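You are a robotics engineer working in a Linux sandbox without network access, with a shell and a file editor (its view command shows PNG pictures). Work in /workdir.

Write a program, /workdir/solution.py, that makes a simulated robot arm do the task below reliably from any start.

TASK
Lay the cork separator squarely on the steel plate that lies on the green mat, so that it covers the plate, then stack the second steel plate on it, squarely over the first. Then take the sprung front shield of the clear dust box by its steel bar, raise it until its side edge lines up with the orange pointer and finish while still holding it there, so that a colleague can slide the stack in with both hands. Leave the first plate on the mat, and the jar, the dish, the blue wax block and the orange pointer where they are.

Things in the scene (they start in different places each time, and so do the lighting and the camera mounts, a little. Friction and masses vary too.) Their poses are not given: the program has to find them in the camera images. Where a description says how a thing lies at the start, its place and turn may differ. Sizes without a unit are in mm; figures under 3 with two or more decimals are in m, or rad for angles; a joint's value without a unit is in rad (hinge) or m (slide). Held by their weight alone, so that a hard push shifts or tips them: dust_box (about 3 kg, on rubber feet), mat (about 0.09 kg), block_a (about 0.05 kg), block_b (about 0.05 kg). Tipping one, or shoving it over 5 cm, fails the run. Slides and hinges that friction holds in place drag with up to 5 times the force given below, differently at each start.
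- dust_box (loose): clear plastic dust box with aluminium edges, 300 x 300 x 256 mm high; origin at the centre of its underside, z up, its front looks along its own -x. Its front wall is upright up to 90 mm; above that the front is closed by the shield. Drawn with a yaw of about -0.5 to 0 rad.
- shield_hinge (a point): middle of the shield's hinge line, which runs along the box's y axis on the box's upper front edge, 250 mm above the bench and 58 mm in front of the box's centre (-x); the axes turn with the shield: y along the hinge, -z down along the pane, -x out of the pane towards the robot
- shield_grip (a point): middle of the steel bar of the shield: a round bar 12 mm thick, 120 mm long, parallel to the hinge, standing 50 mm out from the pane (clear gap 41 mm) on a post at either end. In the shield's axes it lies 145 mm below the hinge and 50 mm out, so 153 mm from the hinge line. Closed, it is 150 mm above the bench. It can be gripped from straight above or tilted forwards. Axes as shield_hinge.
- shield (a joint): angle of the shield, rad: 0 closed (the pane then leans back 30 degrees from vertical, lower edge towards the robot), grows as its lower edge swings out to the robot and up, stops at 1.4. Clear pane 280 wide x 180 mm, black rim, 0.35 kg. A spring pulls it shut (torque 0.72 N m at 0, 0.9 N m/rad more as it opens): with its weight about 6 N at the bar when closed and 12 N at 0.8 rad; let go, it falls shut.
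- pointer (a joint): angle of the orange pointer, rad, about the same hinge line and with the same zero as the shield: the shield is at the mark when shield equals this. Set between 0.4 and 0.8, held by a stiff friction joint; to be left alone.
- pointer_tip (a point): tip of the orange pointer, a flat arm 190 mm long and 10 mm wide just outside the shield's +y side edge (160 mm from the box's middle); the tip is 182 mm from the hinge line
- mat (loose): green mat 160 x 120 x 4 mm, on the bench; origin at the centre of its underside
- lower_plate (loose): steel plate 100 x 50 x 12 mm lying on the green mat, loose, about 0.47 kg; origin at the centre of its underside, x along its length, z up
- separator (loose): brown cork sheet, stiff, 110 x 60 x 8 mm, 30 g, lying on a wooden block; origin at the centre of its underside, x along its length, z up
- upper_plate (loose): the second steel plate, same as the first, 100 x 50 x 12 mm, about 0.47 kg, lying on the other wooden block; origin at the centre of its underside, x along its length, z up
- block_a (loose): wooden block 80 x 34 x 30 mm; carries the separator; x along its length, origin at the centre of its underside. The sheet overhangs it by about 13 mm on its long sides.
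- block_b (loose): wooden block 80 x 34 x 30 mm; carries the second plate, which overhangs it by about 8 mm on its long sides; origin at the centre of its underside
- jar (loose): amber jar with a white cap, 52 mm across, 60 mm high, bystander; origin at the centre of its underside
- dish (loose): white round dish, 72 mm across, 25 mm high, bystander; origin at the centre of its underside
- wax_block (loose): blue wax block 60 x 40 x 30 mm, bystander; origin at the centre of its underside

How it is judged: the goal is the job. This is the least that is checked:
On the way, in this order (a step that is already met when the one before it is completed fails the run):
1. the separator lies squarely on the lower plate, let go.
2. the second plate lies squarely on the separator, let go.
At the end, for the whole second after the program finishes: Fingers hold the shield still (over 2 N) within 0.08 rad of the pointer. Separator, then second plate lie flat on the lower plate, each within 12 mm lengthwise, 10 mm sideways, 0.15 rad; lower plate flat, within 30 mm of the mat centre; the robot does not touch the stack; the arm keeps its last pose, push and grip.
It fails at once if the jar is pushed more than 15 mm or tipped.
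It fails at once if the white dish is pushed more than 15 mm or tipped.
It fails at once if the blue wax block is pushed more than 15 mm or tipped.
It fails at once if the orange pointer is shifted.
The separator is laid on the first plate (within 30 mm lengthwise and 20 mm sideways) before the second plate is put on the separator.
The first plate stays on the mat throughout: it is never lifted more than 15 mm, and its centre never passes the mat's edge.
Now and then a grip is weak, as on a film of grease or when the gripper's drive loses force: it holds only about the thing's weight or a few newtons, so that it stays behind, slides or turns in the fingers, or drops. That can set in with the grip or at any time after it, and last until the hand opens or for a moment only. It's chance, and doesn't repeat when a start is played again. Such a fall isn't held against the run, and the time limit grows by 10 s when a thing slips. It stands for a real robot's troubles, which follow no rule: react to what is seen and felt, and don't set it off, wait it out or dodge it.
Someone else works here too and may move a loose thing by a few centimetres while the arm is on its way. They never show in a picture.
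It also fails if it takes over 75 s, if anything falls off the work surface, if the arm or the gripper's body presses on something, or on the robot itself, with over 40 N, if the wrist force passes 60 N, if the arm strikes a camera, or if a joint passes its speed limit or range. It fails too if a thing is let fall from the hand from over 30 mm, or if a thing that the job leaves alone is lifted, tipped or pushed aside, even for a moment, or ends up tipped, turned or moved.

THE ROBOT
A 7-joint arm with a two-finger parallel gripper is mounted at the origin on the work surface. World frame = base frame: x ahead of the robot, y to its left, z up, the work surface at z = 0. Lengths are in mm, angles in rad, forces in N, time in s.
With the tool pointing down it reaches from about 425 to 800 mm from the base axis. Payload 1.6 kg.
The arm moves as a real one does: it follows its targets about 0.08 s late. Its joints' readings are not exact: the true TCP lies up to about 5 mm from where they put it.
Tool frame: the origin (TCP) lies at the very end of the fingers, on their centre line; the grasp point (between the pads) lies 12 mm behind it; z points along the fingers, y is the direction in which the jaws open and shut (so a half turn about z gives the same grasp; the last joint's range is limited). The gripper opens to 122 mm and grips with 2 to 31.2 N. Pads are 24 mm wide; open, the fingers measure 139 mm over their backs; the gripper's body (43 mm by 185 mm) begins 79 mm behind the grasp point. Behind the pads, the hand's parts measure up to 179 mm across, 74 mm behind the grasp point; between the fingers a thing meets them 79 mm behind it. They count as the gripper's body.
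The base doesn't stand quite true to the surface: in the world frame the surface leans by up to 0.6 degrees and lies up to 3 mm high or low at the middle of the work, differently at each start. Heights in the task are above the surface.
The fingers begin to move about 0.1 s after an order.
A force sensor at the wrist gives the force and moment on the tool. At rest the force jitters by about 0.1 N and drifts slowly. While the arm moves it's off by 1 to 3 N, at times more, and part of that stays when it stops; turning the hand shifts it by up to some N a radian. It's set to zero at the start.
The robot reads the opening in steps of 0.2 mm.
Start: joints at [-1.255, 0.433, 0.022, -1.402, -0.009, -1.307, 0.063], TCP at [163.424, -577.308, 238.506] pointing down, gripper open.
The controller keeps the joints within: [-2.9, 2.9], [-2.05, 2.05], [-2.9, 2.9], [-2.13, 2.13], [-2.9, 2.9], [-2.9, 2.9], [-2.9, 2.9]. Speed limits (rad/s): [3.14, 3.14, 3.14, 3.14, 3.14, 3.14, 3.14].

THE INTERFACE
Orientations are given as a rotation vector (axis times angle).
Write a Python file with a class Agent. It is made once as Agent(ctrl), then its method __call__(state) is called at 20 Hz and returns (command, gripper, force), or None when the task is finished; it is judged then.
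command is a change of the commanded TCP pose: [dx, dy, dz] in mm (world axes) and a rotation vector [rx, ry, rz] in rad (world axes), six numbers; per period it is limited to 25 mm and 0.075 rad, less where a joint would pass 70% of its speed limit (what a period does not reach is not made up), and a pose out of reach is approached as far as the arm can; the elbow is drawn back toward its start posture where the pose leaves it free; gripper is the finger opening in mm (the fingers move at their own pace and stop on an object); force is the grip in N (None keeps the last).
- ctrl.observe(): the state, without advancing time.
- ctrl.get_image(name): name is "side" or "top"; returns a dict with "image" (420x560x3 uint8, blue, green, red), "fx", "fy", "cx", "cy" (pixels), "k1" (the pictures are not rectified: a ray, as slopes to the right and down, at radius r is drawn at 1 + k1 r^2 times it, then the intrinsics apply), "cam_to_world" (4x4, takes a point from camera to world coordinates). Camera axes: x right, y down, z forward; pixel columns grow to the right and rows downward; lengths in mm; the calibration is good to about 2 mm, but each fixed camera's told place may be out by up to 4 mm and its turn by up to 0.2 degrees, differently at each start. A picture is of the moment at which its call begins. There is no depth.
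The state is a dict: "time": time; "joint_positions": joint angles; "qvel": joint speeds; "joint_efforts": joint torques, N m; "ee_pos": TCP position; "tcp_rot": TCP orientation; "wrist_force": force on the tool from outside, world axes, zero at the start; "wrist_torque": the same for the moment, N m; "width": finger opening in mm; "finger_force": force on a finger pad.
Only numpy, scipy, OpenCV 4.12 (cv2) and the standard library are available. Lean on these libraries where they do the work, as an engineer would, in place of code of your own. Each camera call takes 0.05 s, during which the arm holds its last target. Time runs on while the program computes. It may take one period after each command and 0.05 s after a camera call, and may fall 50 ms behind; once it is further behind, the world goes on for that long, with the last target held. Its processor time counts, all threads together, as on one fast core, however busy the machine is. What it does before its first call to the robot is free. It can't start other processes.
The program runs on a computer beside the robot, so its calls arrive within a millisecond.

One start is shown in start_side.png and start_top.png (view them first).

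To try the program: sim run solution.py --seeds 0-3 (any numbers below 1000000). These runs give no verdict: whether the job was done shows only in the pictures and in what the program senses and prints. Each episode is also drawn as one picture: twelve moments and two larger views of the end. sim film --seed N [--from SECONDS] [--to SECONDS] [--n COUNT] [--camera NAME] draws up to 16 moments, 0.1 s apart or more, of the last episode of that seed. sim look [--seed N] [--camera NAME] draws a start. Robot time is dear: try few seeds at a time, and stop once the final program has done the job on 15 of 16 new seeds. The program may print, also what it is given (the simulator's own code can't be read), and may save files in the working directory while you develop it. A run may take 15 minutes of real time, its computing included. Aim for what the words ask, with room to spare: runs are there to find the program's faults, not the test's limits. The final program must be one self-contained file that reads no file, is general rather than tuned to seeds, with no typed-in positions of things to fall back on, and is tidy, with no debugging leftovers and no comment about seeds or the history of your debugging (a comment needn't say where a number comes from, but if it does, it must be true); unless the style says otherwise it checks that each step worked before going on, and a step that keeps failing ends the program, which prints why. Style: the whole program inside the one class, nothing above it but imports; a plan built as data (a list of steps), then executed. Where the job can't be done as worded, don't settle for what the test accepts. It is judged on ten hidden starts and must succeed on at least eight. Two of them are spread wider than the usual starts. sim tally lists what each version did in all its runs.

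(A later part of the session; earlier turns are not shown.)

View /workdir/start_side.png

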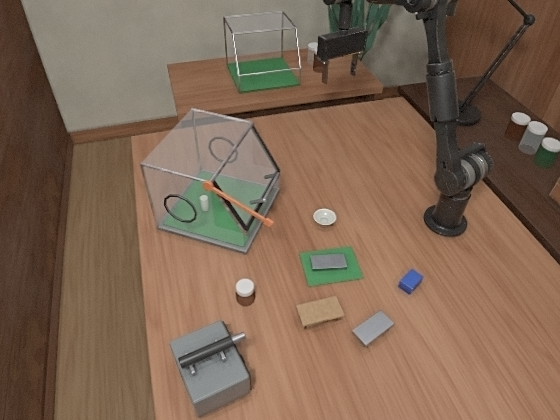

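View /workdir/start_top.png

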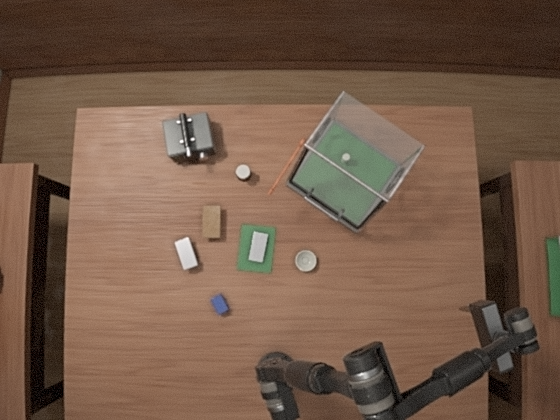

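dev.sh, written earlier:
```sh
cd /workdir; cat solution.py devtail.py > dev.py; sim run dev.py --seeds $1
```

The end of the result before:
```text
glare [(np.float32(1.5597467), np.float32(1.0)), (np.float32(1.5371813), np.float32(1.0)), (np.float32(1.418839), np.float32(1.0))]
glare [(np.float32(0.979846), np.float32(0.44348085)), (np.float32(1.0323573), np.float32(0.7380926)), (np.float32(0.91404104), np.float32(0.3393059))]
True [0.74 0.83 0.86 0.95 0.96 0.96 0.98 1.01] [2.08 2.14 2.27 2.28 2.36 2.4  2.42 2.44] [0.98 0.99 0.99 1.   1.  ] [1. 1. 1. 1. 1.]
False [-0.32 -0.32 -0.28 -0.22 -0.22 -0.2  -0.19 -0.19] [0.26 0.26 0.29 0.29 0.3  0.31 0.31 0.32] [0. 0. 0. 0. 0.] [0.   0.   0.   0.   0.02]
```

```bash
cd /workdir && cp solution.py v_prev.py && python3 - <<'E'
from ed import *
rep("""            view["brown"] = neutral * np.clip((warmth / bench - 0.35) / 0.25, 0, 1)
""","""            # red over blue keeps its value in shadow; red less blue, in linear light, keeps it in glare
            excess = image[..., 2] ** 2 - image[..., 0] ** 2
            wood = warmth[::4, ::4] > 0.2
            warm = np.maximum(warmth / np.median(warmth[::4, ::4][wood]) - 0.35,
                              excess / np.median(excess[::4, ::4][wood]) - 0.55)
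            view["brown"] = neutral * np.clip(warm / 0.25, 0, 1)
""")
rep("""            bench = np.median(warmth[::4, ::4][warmth[::4, ::4] > 0.2])
""","")
rep("""    GOOD_FIT, CLEAR_FIT = 0.68, 0.9
""","""    FAINT_FIT, GOOD_FIT, CLEAR_FIT = 0.4, 0.68, 0.9
""")
rep("""        self.poses = {}
""","""        self.poses = {}
        self.good_fit = {}  # the score at which each piece counts as seen in this light
        self.first_views = None
""")
rep("""        yield from self.wait(self.PERIOD)
        views = self.look()
        patches""","""        yield from self.wait(self.PERIOD)
        views = self.first_views = self.look()
        patches""")
rep("""            self.require(score > self.GOOD_FIT, f"cannot find the {name}")
            self.poses[name] = pose
""","""            self.require(score > self.FAINT_FIT, f"cannot find the {name}")
            self.poses[name], self.good_fit[name] = pose, min(self.GOOD_FIT, 0.6 * score)
""")
rep("""        pose, score, _ = self.refine(views, name, known)
        if score < self.CLEAR_FIT and not known[4:].any():
            elsewhere, other_score, _ = self.find(views, name, known, known[2], 90, 5)
            if other_score > 1.1 * score:
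                pose, score = elsewhere, other_score
        if score < self.GOOD_FIT:
""","""        pose, score, seen = self.refine(views, name, known)
        if not known[4:].any():
            elsewhere, other_score, other_seen = self.find(views, name, known, known[2], 90, 5)
            if other_score > 1.1 * score and other_score * np.sqrt(other_seen) > score * np.sqrt(seen):
                pose, score = elsewhere, other_score
        if score < self.good_fit[name]:
""")
rep("if tilted_score < self.GOOD_FIT:","if tilted_score < self.good_fit[name]:")
rep("""if score < self.GOOD_FIT or not self.lies_squarely("separator")""","""if score < self.FAINT_FIT or not self.lies_squarely("separator")""")
rep("""        obstacles = np.empty((0, 3)) if on_block else (yield from self.take_stock(name))
""","""        obstacles = self.obstacles_near(name, self.first_views if on_block else (yield from self.take_stock(name)))
""")
rep("returns the obstacles round it.","returns the views from there.")
rep("        return self.obstacles_near(name, views)\n","        return views\n")
rep("""        self.require((yield from self.approach(name, hover)), f"cannot see the {name}")
""","""        in_sight = yield from self.approach(name, hover)
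        self.require(in_sight or not on_block, f"cannot see the {name}")  # a stray piece has only just been found
""")
rep("""            if score < self.GOOD_FIT or seen < 0.33 or np.hypot(along / 4.5, across / 3.3) < 1 or not corrections_left:
""","""            in_sight = score > self.good_fit[name] and seen > 0.33
            if not in_sight or np.hypot(along / 4.5, across / 3.3) < 1 or not corrections_left:
""")
rep("""self.require(score > self.GOOD_FIT, f"cannot see the {name} on the stack")""","""self.require(score > self.FAINT_FIT, f"cannot see the {name} on the stack")""")
rep("""        self.require(self.lies_squarely(name), f"the {name} does not lie squarely")
""","""        self.require(self.lies_squarely(name), f"the {name} does not lie squarely")
        self.good_fit[name] = min(self.good_fit[name], 0.6 * score)
""")
save()
E
awk 'length>120' solution.py
cat > t14.py <<'E'
from rp import *
import time
for i,(d,poses,cs) in enumerate(pickle.load(open('data/starts.pk','rb'))):
    class C:
        def get_image(s,n): return d[n]
    A=Agent(C()); A.state=d['st']; A.wait=lambda t:iter(()); list(A.survey()); o=[]
    for n in ('separator','upper_plate'):
        p=A.facing(A.poses[n],A.goal(n)[3]); ob=A.obstacles_near(n,A.first_views)
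        loc=np.abs(A.turn(p).inv().apply(ob-p[:3])[:,:2])-np.array(A.SHAPES[n][:2])/2 if len(ob) else np.full((1,2),99)
        o+=[n,'%.1f'%np.abs(A.poses[n]-poses[n]).max(),len(ob),'gap %.0f'%np.linalg.norm(np.maximum(loc,0),axis=1).min(),np.array(A.choose_grasp(n,p,ob[:0])),np.array(A.choose_grasp(n,p,ob))]
        A.poses[n]=A.goal(n)
    print(i,len(A.tall),*o)
E
python3 t14.py; echo 'VAR=[[]]' > variants.py; python3 t11.py
```

```text
0 551 separator 0.0 299 gap 56 [0. 0. 0.] [0. 0. 0.] upper_plate 0.0 0 gap 140 [0. 0. 0.] [0. 0. 0.]
1 557 separator 0.0 289 gap 43 [0. 0. 0.] [0. 0. 0.] upper_plate 0.0 61 gap 52 [0. 0. 0.] [0. 0. 0.]
2 520 separator 0.0 289 gap 38 [0. 0. 0.] [0. 0. 0.] upper_plate 0.0 0 gap 140 [0. 0. 0.] [0. 0. 0.]
3 529 separator 0.0 289 gap 92 [ 0.  -0.1  0. ] [ 0.  -0.1  0. ] upper_plate 0.1 0 gap 140 [-7.  0.  0.] [-7.  0.  0.]
4 551 separator 0.0 289 gap 51 [ 0.  -0.5  0. ] [ 0.  -0.5  0. ] upper_plate 0.0 0 gap 140 [-14.   -0.4   0. ] [-14.   -0.4   0. ]
5 547 separator 0.0 289 gap 124 [0. 0. 0.] [0. 0. 0.] upper_plate 0.1 37 gap 65 [0. 0. 0.] [0. 0. 0.]
6 523 separator 0.0 289 gap 152 [ 0.  -0.1  0. ] [ 0.  -0.1  0. ] upper_plate 0.2 0 gap 140 [0. 0. 0.] [0. 0. 0.]
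7 514 separator 0.0 289 gap 47 [0. 0. 0.] [0. 0. 0.] upper_plate 0.0 0 gap 140 [0. 0. 0.] [0. 0. 0.]
8 533 separator 0.0 333 gap 51 [0. 0. 0.] [0. 0. 0.] upper_plate 0.0 0 gap 140 [0. 0. 0.] [0. 0. 0.]
9 543 separator 0.0 289 gap 158 [0. 0. 0.] [0. 0. 0.] upper_plate 0.0 0 gap 140 [0. 0. 0.] [0. 0. 0.]
10 526 separator 0.0 289 gap 40 [0. 0. 0.] [0. 0. 0.] upper_plate 0.0 0 gap 140 [0. 0. 0.] [0. 0. 0.]
11 529 separator 0.0 289 gap 70 [12.   0.1  0. ] [12.   0.1  0. ] upper_plate 0.0 0 gap 140 [14.   0.1  0. ] [14.   0.1  0. ]
12 542 separator 0.0 289 gap 40 [0. 0. 0.] [0. 0. 0.] upper_plate 0.0 0 gap 140 [0. 0. 0.] [0. 0. 0.]
13 540 separator 0.0 289 gap 37 [0. 0. 0.] [0. 0. 0.] upper_plate 0.0 122 gap 16 [0. 0. 0.] [0. 0. 0.]
14 511 separator 0.0 289 gap 81 [0. 0. 0.] [0. 0. 0.] upper_plate 0.0 220 gap 24 [0. 0. 0.] [0. 0. 0.]
15 521 separator 0.0 289 gap 102 [0. 0. 0.] [0. 0. 0.] upper_plate 0.0 88 gap 60 [0. 0. 0.] [0. 0. 0.]
16 551 separator 0.0 289 gap 113 [0. 0. 0.] [0. 0. 0.] upper_plate 0.0 63 gap 73 [0. 0. 0.] [0. 0. 0.]
17 509 separator 0.0 289 gap 51 [0. 0. 0.] [0. 0. 0.] upper_plate 0.0 0 gap 140 [0. 0. 0.] [0. 0. 0.]
18 527 separator 0.0 289 gap 180 [0. 0. 0.] [0. 0. 0.] upper_plate 0.1 0 gap 140 [0. 0. 0.] [0. 0. 0.]
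19 542 separator 0.0 305 gap 74 [0. 0. 0.] [0. 0. 0.] upper_plate 0.0 0 gap 140 [0. 0. 0.] [0. 0. 0.]
20 491 separator 0.0 289 gap 144 [0. 0. 0.] [0. 0. 0.] upper_plate 0.0 0 gap 140 [0. 0. 0.] [0. 0. 0.]
21 516 separator 0.0 289 gap 136 [0. 0. 0.] [0. 0. 0.] upper_plate 0.0 0 gap 140 [0. 0. 0.] [0. 0. 0.]
22 518 separator 0.0 289 gap 39 [0. 0. 0.] [0. 0. 0.] upper_plate 0.0 0 gap 140 [0. 0. 0.] [0. 0. 0.]
23 546 separator 0.0 289 gap 158 [0. 0. 0.] [0. 0. 0.] upper_plate 0.0 0 gap 140 [0. 0. 0.] [0. 0. 0.]
24 524 separator 0.0 289 gap 55 [0. 0. 0.] [0. 0. 0.] upper_plate 0.0 209 gap 26 [0. 0. 0.] [0. 0. 0.]
25 526 separator 0.0 289 gap 161 [-12.   -0.3   0. ] [-12.   -0.3   0. ] upper_plate 0.1 149 gap 34 [0.   0.3  1.57] [0.   0.3  1.57]
[]
   true low [0.64 0.75 0.87 0.87 0.88 0.92] med 1.15 false high [0.87 0.95 1.04 1.05 1.07] ratio [0.77 0.83 0.83 0.86 1.09] move 0.2/0.7
   true low [0.78 0.9  0.91 0.95 0.96 1.01] med 1.21 false high [0.44 0.53 0.55 0.6  0.61] ratio [0.38 0.38 0.43 0.45 0.47] move 0.2/2.6
```

```bash
cd /workdir && python3 - <<'E'
from ed import *
block("""            # red over blue keeps""","""            view["orange"]""","""            # wood and cork are told by red over blue in shadow, and by red less blue, in linear light, in glare
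            wood = warmth[::4, ::4] > 0.2
            warm, glared = (np.clip((layer / np.median(layer[::4, ::4][wood]) - least) / 0.25, 0, 1)
                            for layer, least in ((warmth, 0.35), (image[..., 2] ** 2 - image[..., 0] ** 2, 0.55)))
            view["brown"] = neutral * np.maximum(warm, glared)
            view["grey"] = neutral * (1 - warm)
""")
save()
E
sed -n 155,192p solution.py; python3 t11.py && sim run solution.py --seeds 201
```

```text
    def grid(centre, z, radius, step):
        """A level square of points, x growing with the column and y with the row."""
        ticks = np.arange(-(radius // step), radius // step + 1) * step
        x, y = np.meshgrid(centre[0] + ticks, centre[1] + ticks)
        return np.dstack([x, y, np.full(x.shape, float(z))])

    def robot_solids(self):
        """Corner points of boxes that enclose the arm, the hand and the fingers."""
        state = self.state
        tool, tcp = Rotation.from_rotvec(state["tcp_rot"]), np.asarray(state["ee_pos"])
        fingers = [((0, s * (state["width"] / 2 + 4), -45), (13, 6, 46)) for s in (-1, 1)]
        solids = [tcp + self.hand_shift + tool.apply(self.corners(*part)) for part in self.HAND + fingers]
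        q = state["joint_positions"]
        forearm = Rotation.from_euler("ZYZ", q[:3]) * Rotation.from_euler("YZ", [-q[3], q[4]])
        wrist = tcp + tool.apply([0, 0, -self.WRIST])
        for part in [((0, 38, 0), (28, 66, 28)), ((0, 35, -210), (28, 30, 210))]:
            solids.append(wrist + forearm.apply(self.corners(*part)))
        return solids

    def look(self, hidden=(), show_held=False):
        """Both cameras' pictures as layers; "clear" masks the robot, its load and the given solids."""
        shots = {name: self.ctrl.get_image(name) for name in ("top", "side")}
        views = []
        for name, shot in shots.items():
            frame = np.asarray(shot["cam_to_world"], float)
            view = {"name": name, "origin": frame[:3, 3] + self.camera_shift[name], "axes": frame[:3, :3],
                    "focal": np.array([shot["fx"], shot["fy"]]), "k1": shot["k1"],
                    "centre": np.array([shot["cx"], shot["cy"]])}
            image = cv2.GaussianBlur(shot["image"].astype(np.float32) + 8, (0, 0), 0.6)
            blue, green, red = cv2.split(cv2.log(image))
            warmth = red - blue
            hue = green - blue - 0.45 * warmth
            greenness = green - np.maximum(red, blue)
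            view["colour"] = cv2.merge([green, 1.5 * warmth, 3 * hue])
            view["green"] = np.clip((greenness - 0.03) / 0.06, 0, 1)
            view["floor"] = np.clip(greenness, -0.03, 0.2)
            neutral = np.clip((0.18 - greenness) / 0.08, 0, 1) * np.clip((warmth + 0.3) / 0.1, 0, 1)
            # wood and cork are told by red over blue in shadow, and by red less blue, in linear light, in glare
[]
   true low [0.64 0.75 0.87 0.87 0.88 0.92] med 1.15 false high [0.87 0.95 1.04 1.05 1.07] ratio [0.77 0.83 0.83 0.86 1.09] move 0.2/0.7
   true low [0.96 1.   1.01 1.03 1.04 1.07] med 1.26 false high [0.49 0.53 0.56 0.6  0.61] ratio [0.37 0.38 0.42 0.44 0.46] move 0.2/2.6
seed 201: ran (44.28 s, 1.18 s of it while the program computed)
  peaks (forces smoothed over 0.04 s; joint_speed as a share of its limit): {'wrist_N': 12.41, 'joint_speed': 0.53}
  printed:
    The stack is built and the shield is held at the pointer.
seed 201 drawn, picture: /workdir/pics/film_78_201.png
1 run
```

```bash
cd /workdir && python3 -c "
import pickle
for i,(d,p,c) in enumerate(pickle.load(open('data/starts.pk','rb'))[:10]): print(i,p['mat'][:2].round())"; ls logs
```

```text
0 [489. -26.]
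1 [438. 168.]
2 [508. 198.]
3 [574.  65.]
4 [616.  84.]
5 [514. 157.]
6 [475.  71.]
7 [666.  71.]
8 [490. 151.]
9 [480.  45.]
434_174.pkl
438_168.pkl
474_71.pkl
480_44.pkl
490_150.pkl
493_-9.pkl
493_156.pkl
507_-5.pkl
508_198.pkl
514_157.pkl
573_65.pkl
592_64.pkl
615_84.pkl
665_70.pkl
old5.pkl
```

```bash
cd /workdir && sh dev.sh 6,8 "(514,157):('drop','upper_plate',110),(666,71):('drop','upper_plate',60)" 2>&1 | grep -v "refine\|  grasp"
```

```text
seed 6: ran (44.32 s, 1.42 s of it while the program computed)
  peaks (forces smoothed over 0.04 s; joint_speed as a share of its limit): {'wrist_N': 12.58, 'joint_speed': 0.44}
  printed:
    0.0 >> survey hs [0. 0. 0.]
         0.1 find lower_plate [466.76  62.7   16.    -0.12] d [-8.13 -8.27 -0.14] score 1.15 seen 1.00
         0.1 find separator [585.22 172.84  38.    -0.27] d [112.03 100.02  -0.28] score 1.15 seen 1.00
         0.1 find upper_plate [466.87 378.81  42.     0.29] d [ -3.12 307.8    0.27] score 1.39 seen 1.00
    0.1 >> pick separator hs [0. 0. 0.]
    FAULT None
         8.3 find separator [584.95 172.76  38.    -0.27] d [-0.24 -0.15 -0.01] score 1.08 seen 0.85
         11.6 find separator [581.65 171.11  38.    -0.2 ] d [-3.   -2.61  0.06] score 1.08 seen 0.70
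    14.7 >> lay separator hs [ 0.    0.   -5.54]
         16.1 find lower_plate [466.39  62.38  16.    -0.12] d [-0.33 -0.36  0.  ] score 1.28 seen 0.61
         18.1 find separator [466.48  61.36  24.    -0.12] d [-0.11 -1.36 -0.  ] score 1.04 seen 0.40
    19.2 >> check separator hs [ 0.    0.   -5.54]
         20.1 find separator [468.09  61.49  24.    -0.12] d [ 1.47 -1.04 -0.01] score 1.04 seen 1.00
         20.1 find lower_plate [478.76  38.7   16.    -0.1 ] d [ 14.78 -22.4    0.01] score 0.00 seen 0.00
    20.1 >> pick plate hs [ 0.    0.   -5.54]
         21.7 find upper_plate [466.47 378.69  42.     0.31] d [-0.42 -0.    0.02] score 1.49 seen 0.89
         24.2 find upper_plate [466.71 378.34  42.     0.31] d [-0.29 -0.4   0.02] score 1.52 seen 0.83
    27.0 >> lay plate hs [ 0.    0.   -7.14]
         28.9 find separator [468.07  62.2   24.    -0.11] d [-0.12  0.7   0.01] score 1.27 seen 0.60
         30.7 find upper_plate [466.18  62.55  36.    -0.12] d [-0.55 -0.22 -0.  ] score 1.31 seen 0.39
    31.8 >> check plate hs [ 0.    0.   -7.14]
         32.7 find upper_plate [467.18  62.06  36.    -0.11] d [ 0.5  -0.58  0.01] score 1.24 seen 1.00
    32.7 >> grip bar hs [ 0.    0.   -7.14]
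         box [ 715.46 -199.44    0.     -0.56] 2.23 [ 714.82 -200.39    0.     -0.56]
    39.0 >> raise shield hs [-0.61  0.39 -7.36]
         shield 0.785 c 0.81 ptr 0.810 cmd 0.810 F [ 3.61 -1.44 -9.4 ] [-1.73  1.09 -7.58]
         shield 0.790 c 0.81 ptr 0.810 cmd 0.810 F [ 3.48 -1.84 -9.39] [-1.73  1.09 -7.58]
    The stack is built and the shield is held at the pointer.
    log 474_71
seed 8: ran (46.69 s, 1.39 s of it while the program computed)
  peaks (forces smoothed over 0.04 s; joint_speed as a share of its limit): {'wrist_N': 10.75, 'joint_speed': 0.55}
  printed:
    0.0 >> survey hs [0. 0. 0.]
         0.1 find lower_plate [468.03  66.28  16.    -0.18] d [-17.13  17.78   0.07] score 1.25 seen 1.00
         0.1 find separator [603.04 275.19  38.    -0.11] d [ 62.27 253.51   0.14] score 1.13 seen 1.00
         0.1 find upper_plate [336.31 311.83  42.     0.37] d [-205.27  223.32    0.62] score 1.50 seen 1.00
    0.1 >> pick separator hs [0. 0. 0.]
    FAULT None
         7.7 find separator [602.68 275.07  38.    -0.09] d [-0.35 -0.17  0.02] score 1.19 seen 0.75
         11.6 find separator [598.29 273.27  38.    -0.08] d [-4.51 -2.44  0.03] score 1.00 seen 0.65
    14.5 >> lay separator hs [ 0.    0.   -2.83]
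         16.2 find lower_plate [467.49  66.09  16.    -0.18] d [-0.49 -0.28 -0.  ] score 1.61 seen 0.61
         18.1 find separator [468.82  63.08  24.    -0.18] d [ 1.35 -3.01 -0.  ] score 0.87 seen 0.50
    19.2 >> check separator hs [ 0.    0.   -2.83]
         20.2 find separator [470.27  62.47  24.    -0.17] d [ 2.89 -3.35  0.01] score 0.92 seen 1.00
         20.2 find lower_plate [465.81  97.38  16.    -0.29] d [-7.7  30.21 -0.11] score 0.51 seen 0.50
    20.2 >> pick plate hs [ 0.    0.   -2.83]
         21.6 find upper_plate [335.99 311.88  42.     0.38] d [-0.27  0.16  0.  ] score 1.49 seen 0.78
         24.1 find upper_plate [335.48 311.28  42.     0.38] d [-0.97 -0.21  0.01] score 1.42 seen 0.89
    26.9 >> lay plate hs [ 0.    0.   -2.85]
         28.7 find separator [470.61  62.34  24.    -0.16] d [ 0.36 -0.07  0.01] score 0.91 seen 0.55
         30.5 find upper_plate [467.39  62.4   36.    -0.18] d [ 0.06 -3.93 -0.  ] score 1.16 seen 0.56
         32.5 find upper_plate [468.51  66.45  36.    -0.18] d [ 0.44  0.25 -0.  ] score 1.18 seen 0.56
    33.6 >> check plate hs [-0.7  -3.87 -2.85]
         34.5 find upper_plate [469.14  66.83  36.    -0.17] d [1.   0.74 0.01] score 1.41 seen 1.00
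    34.5 >> grip bar hs [-0.7  -3.87 -2.85]
         box [ 631.52 -352.3     0.     -0.36] 2.19 [ 631.42 -351.97    0.     -0.36]
    41.5 >> raise shield hs [-1.72 -3.49 -3.18]
         shield 0.750 c 0.64 ptr 0.754 cmd 0.754 F [  0.84   0.37 -14.02] [-3.26 -2.91 -3.53]
         shield 0.745 c 0.63 ptr 0.754 cmd 0.754 F [  0.33   0.47 -13.66] [-3.26 -2.91 -3.53]
    The stack is built and the shield is held at the pointer.
    log 480_44
seed 6 drawn, picture: /workdir/pics/film_80_6.png
seed 8 drawn, picture: /workdir/pics/film_80_8.png
2 run
```

```bash
cd /workdir && sh dev.sh 6,8 "(474,71):('drop','upper_plate',110),(480,44):('drop','upper_plate',60)" 2>&1 | grep -v "refine\|  grasp" | awk '$1+0>26 || $1+0==0'
```

```text
seed 6: stopped at 75.00 s: out of time (75.0 s, 4.03 s of it while the program computed)
  peaks (forces smoothed over 0.04 s; joint_speed as a share of its limit): {'wrist_N': 8.92, 'joint_speed': 0.69}
  printed:
    0.0 >> survey hs [0. 0. 0.]
    FAULT ('drop', 'upper_plate', 110)
    27.0 >> lay plate hs [ 0.    0.   -7.14]
    28.2 INJECT
    28.8 s, lay plate: the upper_plate slipped out of the fingers
    29.3 >> check plate hs [ 0.    0.   -7.14]
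         30.2 find upper_plate [491.17 112.81  36.    -0.1 ] d [18.26 52.67  0.02] score 1.16 seen 1.00
    30.2 s, check plate: the upper_plate does not lie squarely
    30.2 >> pick plate hs [ 0.    0.   -7.14]
         31.4 find separator [468.53  52.8   24.    -0.12] d [ 2.94 -9.62  0.  ] score 0.80 seen 0.65
    31.4 s, pick plate: the separator has been knocked
    31.4 >> pick separator hs [ 0.    0.   -7.14]
         35.3 find separator [595.82 157.16  29.73   1.33] d [ 25.19 -24.24  -1.53] score 0.90 seen 0.55
    35.3 s: taking fresh aim at the separator
         38.9 find separator [578.69 187.73  29.73  -0.27] d [25.64 23.89  1.54] score 0.98 seen 1.00
    38.9 s: taking fresh aim at the separator
         42.1 find separator [595.08 156.61  29.73   1.27] d [ 24.11 -25.6    1.54] score 1.13 seen 0.60
    42.1 s: taking fresh aim at the separator
         45.3 find separator [578.48 187.74  29.73  -0.27] d [24.83 25.05 -1.54] score 0.96 seen 1.00
    45.3 s: taking fresh aim at the separator
         50.7 find separator [596.44 156.76  29.73   1.3 ] d [ 25.54 -25.1    1.57] score 0.99 seen 0.50
    50.7 s, pick separator: the separator has moved
    51.1 >> pick separator hs [ 0.    0.   -7.14]
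         57.3 find separator [521.3  178.99  29.58  -0.35] d [-52.87 -24.7   -0.07] score 0.54 seen 0.70
         60.0 find separator [596.35 160.05  29.58   1.27] d [ 24.47 -21.58   1.56] score 0.95 seen 0.35
    60.0 s, pick separator: the separator has moved
    60.5 >> pick separator hs [ 0.    0.   -7.14]
         66.6 find separator [520.93 177.71  29.31  -0.27] d [-52.4  -26.65   0.03] score 0.54 seen 0.70
         69.4 find separator [596.34 160.4   29.31   1.27] d [ 24.77 -21.04  -1.57] score 0.80 seen 0.40
    69.4 s, pick separator: the separator has moved
    69.9 >> pick separator hs [ 0.    0.   -7.14]
    log 474_71
seed 8: stopped at 75.00 s: out of time (75.0 s, 3.69 s of it while the program computed)
  peaks (forces smoothed over 0.04 s; joint_speed as a share of its limit): {'wrist_N': 10.28, 'joint_speed': 0.37}
  printed:
    0.0 >> survey hs [0. 0. 0.]
    FAULT ('drop', 'upper_plate', 60)
    27.0 >> lay plate hs [ 0.    0.   -2.85]
    28.3 INJECT
    28.8 s, lay plate: the upper_plate slipped out of the fingers
    29.3 >> check plate hs [ 0.    0.   -2.85]
         30.2 find upper_plate [472.65  82.09  36.    -0.18] d [ 1.75 16.38  0.  ] score 1.22 seen 1.00
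    30.2 s, check plate: the upper_plate does not lie squarely
    30.2 >> pick plate hs [ 0.    0.   -2.85]
         31.5 find separator [496.75 102.5   24.     1.42] d [21.84 40.74 -1.54] score 0.83 seen 0.40
    31.5 s, pick plate: the separator has been knocked
    31.5 >> pick separator hs [ 0.    0.   -2.85]
    42.1 s, pick separator: the fingers did not shut on the separator
    43.2 >> pick separator hs [ 0.    0.   -2.85]
    54.6 s, pick separator: the fingers do not get down beside the separator
    55.2 >> pick separator hs [ 0.    0.   -2.85]
    66.6 s, pick separator: the fingers do not get down beside the separator
    67.2 >> pick separator hs [ 0.    0.   -2.85]
    log 480_44
seed 6 drawn, picture: /workdir/pics/film_82_6.png
seed 8 drawn, picture: /workdir/pics/film_82_8.png
```

```bash
cd /workdir && cat > t15.py <<'E'
from rp import *
from util import ortho
rows=[]
for tag in ('474_71','480_44'):
  for k,(A,V,d) in enumerate(replay(tag)):
    t=A.state['time']
    if 31<t<32 and (not rows or last!=tag):
        last=tag; print(tag,t); rows.append(np.hstack([ortho(d[n],24,360,660,-60,240,.6) for n in ('top','side')]))
cv2.imwrite('v.png',np.vstack(rows))
E
python3 t15.py
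```

View /workdir/v.png

```text
474_71 31.4083
480_44 31.4833
```

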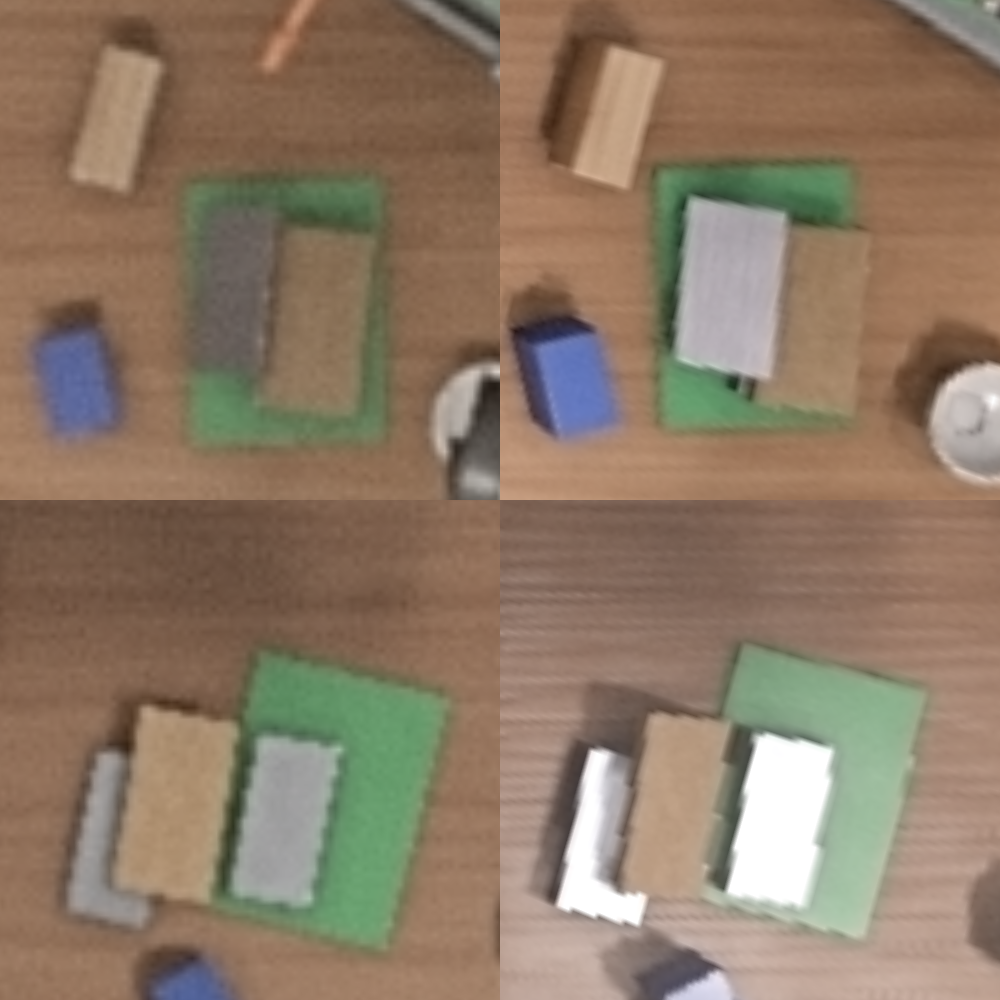

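```bash
cd /workdir && python3 - <<'E'
from ed import *
rep("""        pose = pose_of(fit.x)
        match = sum(""","""        pose = pose_of(fit.x)
        if self.pierced_by_block(pose, length, width):
            return pose, 0.0, 0.0
        match = sum(""")
rep("""    def find(self, views""","""    def pierced_by_block(self, pose, length, width):
        \"\"\"Whether a wooden block reaches up to this top face, whose edges are then really the block's.\"\"\"
        for block in self.blocks:
            x, y, z = self.turn(pose).inv().apply(self.footprint(block, *self.BLOCK[:2]) - pose[:3]).T
            if np.mean((np.abs(x) < length / 2) & (np.abs(y) < width / 2) & (z > -3.5)) > 0.3:
                return True
        return False

    def find(self, views""")
save()
E
cat > t16.py <<'E'
from rp import *
for tag in ('474_71','480_44'):
  for k,(A,V,d) in enumerate(replay(tag)):
    t=A.state['time']
    if k==0:
        class C:
            def get_image(s,n): return d[n]
        B=Agent(C()); B.state=A.state; B.wait=lambda t:iter(()); list(B.survey())
    if 31.4<t<33.5 or 51.5<t<54:
        A.blocks=B.blocks; A.good_fit=B.good_fit; A.poses=dict(B.poses)
        print(tag,'%.1f'%t,A.locate('separator',V),A.poses['separator'],A.locate('upper_plate',V),A.poses['upper_plate'])
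# cork still on its block, searched for as a stray piece
for i,(d,poses,cs) in enumerate(pickle.load(open('data/starts.pk','rb'))):
    class C:
        def get_image(s,n): return d[n]
    A=Agent(C()); A.state=d['st']; A.wait=lambda t:iter(()); list(A.survey()); p=A.poses['separator']
    print(i,A.locate('separator',A.look()),A.poses['separator']-p*[1,1,1,0,0,0],end='\n' if i%2 else '   ')
E
python3 t16.py
```

```text
474_71 31.4 False [585.22 172.84  38.    -0.27   0.     0.  ] True [488.02 103.86  27.96  -0.08  -0.02  -0.28]
474_71 32.1 False [585.22 172.84  38.    -0.27   0.     0.  ] True [487.55 103.19  26.92  -0.08  -0.02  -0.32]
474_71 53.9 False [585.22 172.84  38.    -0.27   0.     0.  ] True [487.81 103.66  27.21  -0.08  -0.02  -0.29]
480_44 31.5 True [475.31 133.29  13.75  -0.14   0.     0.  ] True [469.59  76.71  28.    -0.17   0.     0.  ]
480_44 32.2 True [475.54 133.26  13.54  -0.17  -0.1    0.16] True [469.6   76.63  27.7   -0.17   0.     0.  ]
480_44 52.8 True [526.05 124.2   11.53  -0.21   0.     0.  ] True [471.1   74.6   24.9   -0.17   0.     0.  ]
0 True [0.55 1.07 3.37 0.48 0.   0.  ]   1 True [-0.36 -0.52 -1.48  0.04  0.    0.  ]
2 True [-0.11 -0.15 -0.56  0.53  0.    0.  ]   3 True [-0.27 -0.14 -0.3  -0.01  0.    0.  ]
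4 True [0.07 0.22 1.31 0.06 0.   0.  ]   5 True [-0.7  -0.98 -3.46 -0.39  0.    0.  ]
6 True [-0.12  0.13 -0.02 -0.26  0.    0.  ]   7 True [0.09 0.2  0.31 0.25 0.   0.  ]
8 True [-0.05 -1.13 -2.82 -0.4   0.    0.  ]   9 True [ 0.01 -0.44 -2.65 -0.11  0.    0.  ]
10 True [-0.35 -0.64 -2.18  0.58  0.    0.  ]   11 True [-0.02 -0.6  -1.4   0.17  0.    0.  ]
12 True [0.41 0.93 2.93 0.25 0.   0.  ]   13 True [-0.38 -0.76 -2.22 -0.59  0.    0.  ]
14 True [ 0.1   0.37  0.89 -0.16  0.    0.  ]   15 False [0.   0.   0.   0.08 0.   0.  ]
16 True [0.17 0.15 0.53 0.13 0.   0.  ]   17 True [-0.31 -0.77 -2.85 -0.09  0.    0.  ]
18 True [0.05 0.16 0.87 0.24 0.   0.  ]   19 True [-0.04 -0.56 -1.6  -0.15  0.    0.  ]
20 True [ 0.01 -0.08 -0.11  0.1   0.    0.  ]   21 True [-0.23 -0.47 -1.17 -0.17  0.    0.  ]
22 True [0.27 0.34 1.24 0.34 0.   0.  ]   23 True [-0.28 -0.69 -2.9  -0.11  0.    0.  ]
24 True [ 0.23  0.1   0.36 -0.36  0.    0.  ]   25 True [0.09 0.07 0.61 0.13 0.   0.  ]
```

```bash
cd /workdir && python3 - <<'E'
from ed import *
rep("(z > -3.5)","(z > -2)")
rep("""        found = []
        for _ in range(count):""","""        for block in self.blocks:
            if z < block[2]:
                best[np.linalg.norm(points[..., :2] - block[:2], axis=-1) < 42] = 0
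        found = []
        for _ in range(count):""")
save()
E
python3 t16.py
```

```text
474_71 31.4 False [585.22 172.84  38.    -0.27   0.     0.  ] True [488.02 103.86  27.96  -0.08  -0.02  -0.28]
474_71 32.1 False [585.22 172.84  38.    -0.27   0.     0.  ] True [487.55 103.19  26.92  -0.08  -0.02  -0.32]
474_71 53.9 False [585.22 172.84  38.    -0.27   0.     0.  ] True [487.81 103.66  27.21  -0.08  -0.02  -0.29]
480_44 31.5 True [475.31 133.29  13.75  -0.14   0.     0.  ] True [469.59  76.71  28.    -0.17   0.     0.  ]
480_44 32.2 True [475.54 133.26  13.54  -0.17  -0.1    0.16] True [469.6   76.63  27.7   -0.17   0.     0.  ]
480_44 52.8 True [526.05 124.2   11.53  -0.21   0.     0.  ] True [471.1   74.6   24.9   -0.17   0.     0.  ]
0 True [0.55 1.07 3.37 0.48 0.   0.  ]   1 True [-0.46 -0.79 -1.8   0.04  0.    0.  ]
2 True [-0.11 -0.15 -0.56  0.53  0.    0.  ]   3 True [-0.27 -0.14 -0.3  -0.01  0.    0.  ]
4 True [0.06 0.19 1.41 0.06 0.   0.  ]   5 True [-0.7  -0.98 -3.46 -0.39  0.    0.  ]
6 True [ 0.02 -0.03  0.09 -0.26  0.    0.  ]   7 True [-0.05  0.08  0.03  0.25  0.    0.  ]
8 True [-0.03 -1.04 -2.93 -0.4   0.    0.  ]   9 True [-0.02 -0.57 -3.13 -0.11  0.    0.  ]
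10 True [-0.22 -0.61 -2.35  0.57  0.    0.  ]   11 True [-0.27 -0.5  -1.29  0.17  0.    0.  ]
12 True [0.41 0.93 2.93 0.25 0.   0.  ]   13 True [-0.33 -0.82 -2.34 -0.58  0.    0.  ]
14 True [ 0.1   0.37  0.89 -0.16  0.    0.  ]   15 True [-0.65 -0.79 -4.57  0.08  0.    0.  ]
16 True [0.07 0.09 0.22 0.13 0.   0.  ]   17 True [-0.26 -0.51 -2.34 -0.09  0.    0.  ]
18 True [0.05 0.16 0.87 0.24 0.   0.  ]   19 True [ 0.   -0.43 -1.77 -0.15  0.    0.  ]
20 True [ 0.01 -0.08 -0.11  0.1   0.    0.  ]   21 True [-0.32 -0.33 -1.12 -0.17  0.    0.  ]
22 True [0.27 0.34 1.24 0.34 0.   0.  ]   23 True [-0.17 -0.7  -2.44 -0.11  0.    0.  ]
24 True [ 0.23  0.1   0.36 -0.36  0.    0.  ]   25 True [0.07 0.22 0.83 0.13 0.   0.  ]
```

```bash
cd /workdir && awk 'length>120' solution.py; for m in $(grep -oP '^    def \K\w+' solution.py); do c=$(grep -c "\.$m\b" solution.py); [ $c = 0 ] && echo unused $m; done; grep -n "#" solution.py; sim run solution.py --seeds 300-307 2>&1 | grep -v "drawn"; ls pics | grep _30[0-7]
```

```text
unused __call__
21:    # length, width, thickness and colour class of the flat things
33:    # the shield's black rim as lines in its axes
36:    # the hand in the tool frame: centre and half sizes of its body and its wrist
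38:    WRIST, SHOULDER = 306, 204  # the wrist's centre behind the TCP, the shoulder's above the base
45:    STILL = 3.5  # a thing seen to move less than this is taken to be where it was
51:        self.pos = self.rot = None  # where the TCP is meant to be
53:        self.held = None  # name and width of what the fingers hold
54:        self.grasp = None  # shift along the piece, lean and spin of the hand, depth of the fingertips
56:        self.hand_shift = np.zeros(3)  # the TCP as the cameras see it, less what the joints say
58:        self.good_fit = {}  # the score at which each piece counts as seen in this light
62:        self.tall = None  # balls (x, y, z, radius) round all that the hand's body could strike
63:        self.bumps = []  # points where the fingers met something beside a piece
64:        self.side_box = None  # the box's pose as the side camera alone sees it
66:        self.shield = self.shut_at = 0.0  # the hand's angle about the hinge: now, and with the shield shut
67:        # name, action, its arguments, and the step to go back to when it fails
110:    # ---------------------------------------------------------------- geometry
140:    # ------------------------------------------------------------------ images
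192:            # wood and cork are told by red over blue in shadow, and by red less blue, in linear light, in glare
214:    # -------------------------------------------------------------- flat things
343:    # ----------------------------------------------------------------- dust box
410:    # ------------------------------------------------------------------ motion
587:    # ---------------------------------------------------------------- stacking
801:        self.require(in_sight or not on_block, f"cannot see the {name}")  # a stray piece has only just been found
822:        if name == "separator" and pose[2] > self.BLOCK[2]:  # it overhangs whatever it is laid on
863:            if self.grasp[2]:  # the fingers hide the ends, but have centred the piece between them
933:    # ------------------------------------------------------------------ shield
seed 300: ran (45.96 s, 1.76 s of it while the program computed)
  peaks (forces smoothed over 0.04 s; joint_speed as a share of its limit): {'wrist_N': 11.97, 'joint_speed': 0.48}
  printed:
    The stack is built and the shield is held at the pointer.
seed 301: ran (62.15 s, 2.4 s of it while the program computed)
  peaks (forces smoothed over 0.04 s; joint_speed as a share of its limit): {'wrist_N': 12.73, 'joint_speed': 0.54}
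  printed:
    20.1 s: taking fresh aim at the upper_plate
    23.6 s: taking fresh aim at the upper_plate
    29.9 s, pick plate: the upper_plate has moved
    The stack is built and the shield is held at the pointer.
seed 302: ran (45.64 s, 1.34 s of it while the program computed)
  peaks (forces smoothed over 0.04 s; joint_speed as a share of its limit): {'wrist_N': 9.58, 'joint_speed': 0.55}
  printed:
    The stack is built and the shield is held at the pointer.
seed 303: ran (58.63 s, 2.23 s of it while the program computed)
  peaks (forces smoothed over 0.04 s; joint_speed as a share of its limit): {'wrist_N': 10.87, 'joint_speed': 0.5}
  printed:
    13.9 s, pick separator: the separator slipped out of the fingers
    The stack is built and the shield is held at the pointer.
seed 304: ran (44.25 s, 1.6 s of it while the program computed)
  peaks (forces smoothed over 0.04 s; joint_speed as a share of its limit): {'wrist_N': 10.05, 'joint_speed': 0.51}
  printed:
    The stack is built and the shield is held at the pointer.
seed 305: ran (71.68 s, 2.48 s of it while the program computed)
  peaks (forces smoothed over 0.04 s; joint_speed as a share of its limit): {'wrist_N': 6.77, 'joint_speed': 0.44}
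  printed:
    22.6 s, check separator: the lower plate is not covered
    33.7 s: taking fresh aim at the lower_plate
    38.1 s, check separator: the lower plate is not covered
    54.5 s, check separator: the lower plate is not covered
    65.8 s: taking fresh aim at the lower_plate
    70.3 s, check separator: the lower plate is not covered
    Giving up: 'check separator' failed 4 times.
seed 306: ran (44.26 s, 1.66 s of it while the program computed)
  peaks (forces smoothed over 0.04 s; joint_speed as a share of its limit): {'wrist_N': 12.64, 'joint_speed': 0.57}
  printed:
    The stack is built and the shield is held at the pointer.
seed 307: ran (48.97 s, 1.62 s of it while the program computed)
  peaks (forces smoothed over 0.04 s; joint_speed as a share of its limit): {'wrist_N': 10.53, 'joint_speed': 0.49}
  printed:
    The stack is built and the shield is held at the pointer.
8 run
film_90_300.png
film_90_301.png
film_90_302.png
film_90_303.png
film_90_304.png
film_90_305.png
film_90_306.png
film_90_307.png
```

View /workdir/pics/film_90_305.png

View /workdir/pics/film_90_301.png

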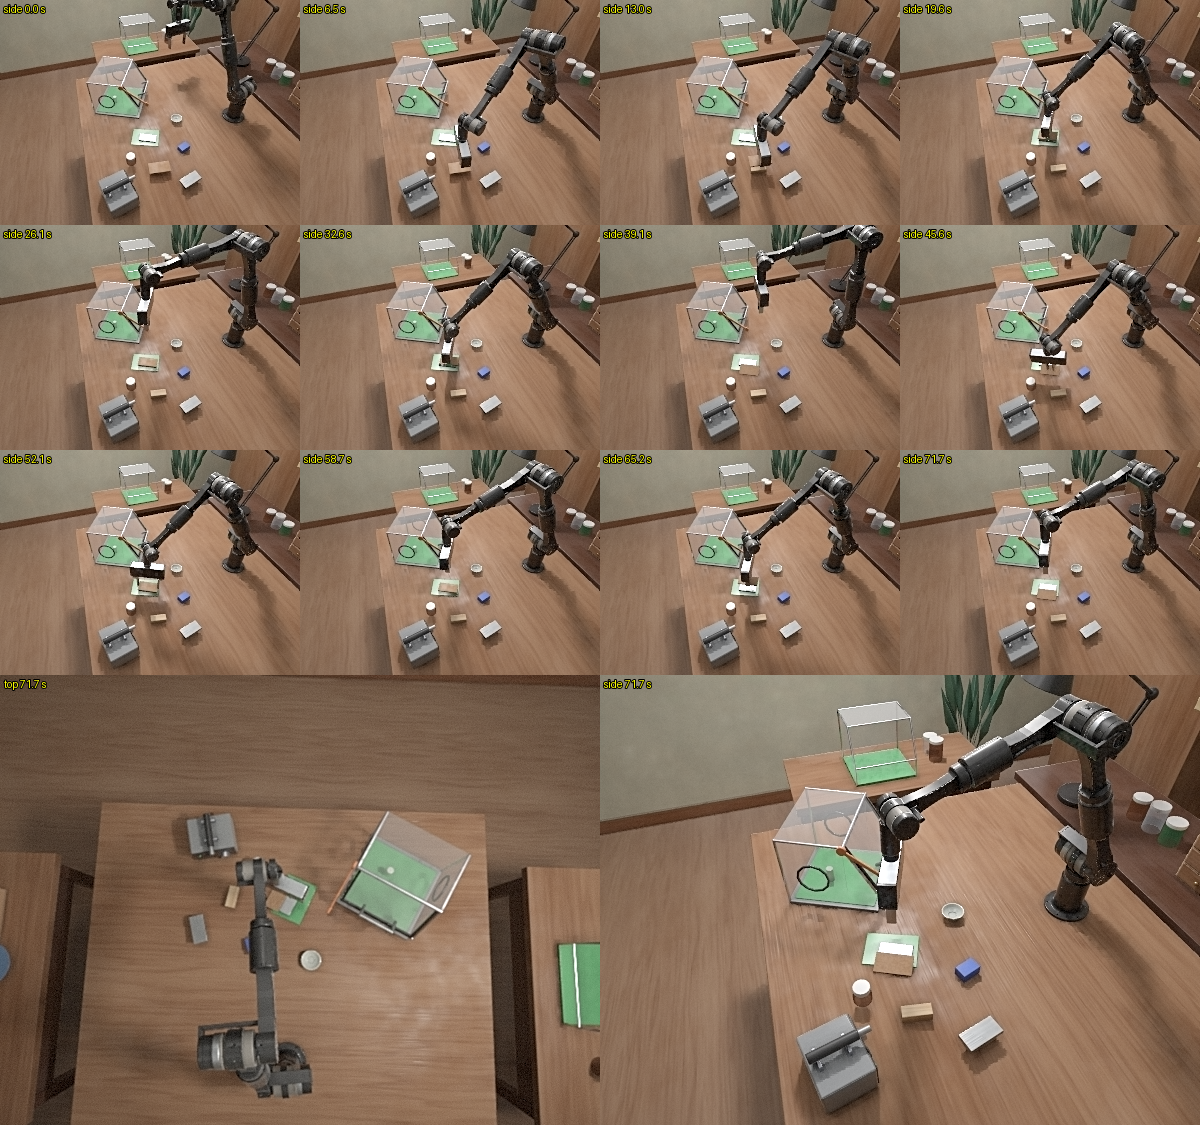

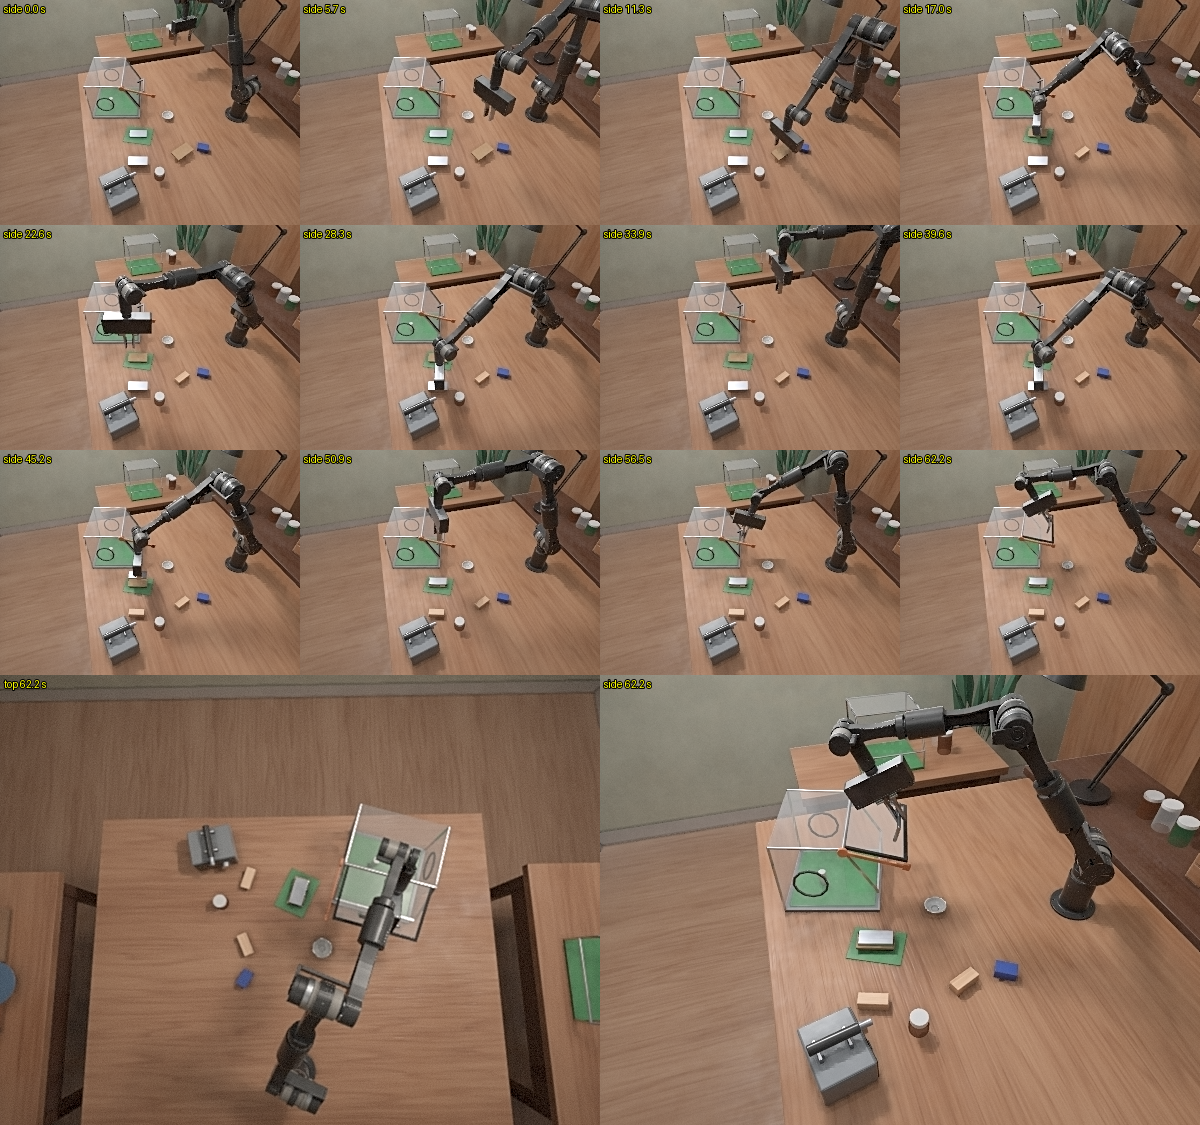

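```bash
cd /workdir && sh dev.sh 301,305 "" 2>&1 | grep -v "  grasp" | awk '$1+0<40'
```

```text
seed 301: ran (62.79 s, 2.49 s of it while the program computed)
  peaks (forces smoothed over 0.04 s; joint_speed as a share of its limit): {'wrist_N': 12.93, 'joint_speed': 0.54}
  printed:
    0.0 >> survey hs [0. 0. 0.]
         0.1 find lower_plate [639.76 -19.57  16.    -0.31] d [ 1.74 -2.91  0.14] score 1.34 seen 1.00
         0.1 find separator [447.55 178.14  38.     0.37] d [-256.57   93.59    0.81] score 1.16 seen 1.00
         0.1 find upper_plate [689.6  172.58  42.    -0.29] d [-35.41 192.1    0.16] score 1.42 seen 1.00
    0.1 >> pick separator hs [0. 0. 0.]
    FAULT None
         6.4 refine separator [447.88 178.03  38.     0.37   0.     0.  ] d [ 0.27 -0.22 -0.  ] score 1.23 seen 0.95
         6.4 find separator [447.74 178.04  38.     0.36] d [ 0.14 -0.16 -0.01] score 1.23 seen 0.95
         9.9 refine separator [447.38 177.88  38.     0.37   0.     0.  ] d [-0.25 -0.18 -0.  ] score 1.13 seen 0.90
         9.9 find separator [447.26 177.94  38.     0.37] d [-0.34 -0.09  0.  ] score 1.12 seen 0.85
    12.8 >> lay separator hs [ 0.    0.   -1.11]
         14.6 refine lower_plate [640.44 -19.38  16.    -0.3    0.     0.  ] d [0.59 0.39 0.01] score 1.63 seen 0.67
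         14.6 find lower_plate [640.43 -19.16  16.    -0.3 ] d [0.52 0.59 0.01] score 1.63 seen 0.67
         16.9 find separator [643.38 -18.93  24.    -0.31] d [ 3.26  1.7  -0.  ] score 1.02 seen 0.55
    18.0 >> check separator hs [ 0.    0.   -1.11]
         19.0 find separator [641.07 -20.55  24.    -0.28] d [ 1.54 -0.53  0.03] score 1.17 seen 1.00
         19.0 find lower_plate [679.31 -30.32  16.    -1.86] d [40.95  1.67 -1.55] score 0.24 seen 0.28
    19.0 >> pick plate hs [ 0.    0.   -1.11]
         20.3 refine upper_plate [690.05 172.54  42.    -0.28   0.     0.  ] d [0.45 0.09 0.  ] score 1.47 seen 0.50
         20.3 find upper_plate [706.11 141.98  42.     1.29] d [ 24.5  -24.68  -1.56] score 1.89 seen 0.33
    20.3 s: taking fresh aim at the upper_plate
         23.9 refine upper_plate [706.98 141.15  42.     1.34   0.     0.  ] d [-0.56 -1.06  0.05] score 0.23 seen 0.89
         23.9 find upper_plate [690.18 172.62  42.    -0.28] d [25.13 23.69  1.57] score 1.61 seen 1.00
    23.9 s: taking fresh aim at the upper_plate
         27.4 refine upper_plate [690.19 172.57  42.    -0.28   0.     0.  ] d [ 0.03 -0.05 -0.  ] score 1.56 seen 0.61
         27.4 find upper_plate [690.24 172.68  42.    -0.28] d [ 0.05  0.07 -0.  ] score 1.53 seen 0.61
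         30.1 refine upper_plate [688.61 172.53  42.    -0.26   0.     0.  ] d [-1.48 -0.52  0.02] score 1.20 seen 0.50
         30.1 find upper_plate [707.11 141.05  42.     1.35] d [ 25.   -25.66  -1.51] score 1.96 seen 0.28
    30.1 s, pick plate: the upper_plate has moved
    30.7 >> pick plate hs [ 0.    0.   -0.26]
         34.1 refine upper_plate [688.28 171.65  40.97  -0.26   0.03   0.03] d [ 0.08 -0.13 -0.01] score 1.45 seen 1.00
         34.1 find separator [640.97 -20.65  24.    -0.29] d [ 1.48 -0.67  0.02] score 1.17 seen 1.00
         38.1 refine upper_plate [688.56 171.91  41.47  -0.25   0.     0.  ] d [ 0.29  0.19 -0.01] score 1.42 seen 0.61
         38.1 find upper_plate [688.13 171.34  41.47  -0.24] d [ 0.01 -0.46  0.  ] score 1.67 seen 0.72
         box [ 700.78 -330.06    0.     -0.28] 2.27 [ 700.53 -330.13    0.     -0.29]
         shield 0.760 c 1.31 ptr 0.777 cmd 0.777 F [  0.23  -0.59 -13.25] [-0.4   0.12 -0.39]
         shield 0.760 c 1.32 ptr 0.777 cmd 0.777 F [  0.54  -1.05 -13.23] [-0.4   0.12 -0.39]
    The stack is built and the shield is held at the pointer.
    log 639_-16
seed 305: ran (79.69 s, 2.79 s of it while the program computed)
  peaks (forces smoothed over 0.04 s; joint_speed as a share of its limit): {'wrist_N': 7.59, 'joint_speed': 0.44}
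  printed:
    0.0 >> survey hs [0. 0. 0.]
         0.1 find lower_plate [577.93   6.3   16.    -0.47] d [-14.67  11.85  -0.06] score 1.18 seen 1.00
         0.1 find separator [582.87 222.82  38.    -0.16] d [-95.12 212.92   0.25] score 1.33 seen 1.00
         0.1 find upper_plate [462.73 333.09  42.     0.24] d [-248.91  267.17    0.65] score 1.44 seen 1.00
    0.1 >> pick separator hs [0. 0. 0.]
    FAULT None
         6.5 refine separator [582.71 222.9   38.    -0.17   0.     0.  ] d [-0.16  0.06 -0.01] score 1.38 seen 0.65
         6.5 find separator [582.77 222.48  38.    -0.16] d [-0.04 -0.35 -0.  ] score 1.39 seen 0.85
         9.6 refine separator [577.29 220.24  38.    -0.14   0.     0.  ] d [-5.11 -3.41  0.02] score 1.29 seen 0.65
         9.6 find separator [577.38 220.19  38.    -0.14] d [-5.01 -3.45  0.02] score 1.31 seen 0.70
    12.6 >> lay separator hs [ 0.    0.   -3.78]
         14.1 refine lower_plate [577.85   5.25  16.    -0.46   0.     0.  ] d [ 0.4  -0.98  0.01] score 1.62 seen 0.56
         14.1 find lower_plate [577.75   5.3   16.    -0.45] d [ 0.29 -0.98  0.02] score 1.62 seen 0.56
         16.7 find separator [579.91   3.3   24.    -0.47] d [ 3.12 -1.79  0.  ] score 1.13 seen 0.40
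    17.8 >> check separator hs [ 0.    0.   -3.78]
         18.8 find separator [577.89   4.22  24.    -0.45] d [ 0.9  -1.88  0.02] score 1.06 seen 1.00
         18.8 find lower_plate [577.72  41.19  16.    -0.38] d [-15.93  31.04   0.09] score 1.48 seen 0.44
    18.8 s, check separator: the lower plate is not covered
    18.8 >> pick separator hs [ 0.    0.   -3.78]
         20.3 refine separator [578.43   3.    22.25  -0.47   0.01   0.04] d [ 0.19 -0.17 -0.01] score 1.07 seen 1.00
         23.1 refine separator [577.79   3.06  23.03  -0.47   0.     0.  ] d [-0.41 -0.41 -0.01] score 1.20 seen 0.75
         23.1 find separator [577.64   3.27  23.03  -0.46] d [-0.65 -0.28 -0.01] score 1.20 seen 0.75
         25.9 refine separator [576.21   3.08  23.03  -0.46   0.     0.  ] d [-1.85 -1.08 -0.  ] score 1.02 seen 0.50
         25.9 find separator [581.03  12.3   23.03  -0.46] d [-1.58  9.32 -0.  ] score 0.87 seen 0.70
    28.8 s, pick separator: the separator slipped out of the fingers
    29.9 >> pick separator hs [ 0.    0.   -3.78]
         32.3 refine separator [570.14  -1.67  23.39  -0.46   0.03   0.06] d [ 0.22 -0.28 -0.02] score 0.97 seen 1.00
         35.0 refine separator [569.65  -2.1   24.56  -0.44   0.     0.  ] d [-0.03 -0.88 -0.  ] score 0.83 seen 0.75
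         35.0 find separator [570.2    3.01  24.56  -0.53] d [-1.71  3.98 -0.09] score 0.85 seen 0.80
         37.9 refine separator [569.85   1.06  24.56  -0.5    0.     0.  ] d [-1.2   2.06 -0.06] score 0.76 seen 0.50
         37.9 find separator [569.48   1.43  24.56  -0.51] d [-1.69  2.24 -0.07] score 0.76 seen 0.50
    log 586_-10
    log 586_-10
    Giving up: 'check separator' failed 4 times.
    log 586_-10
seed 301 drawn, picture: /workdir/pics/film_92_301.png
seed 305 drawn, picture: /workdir/pics/film_92_305.png
2 run
```

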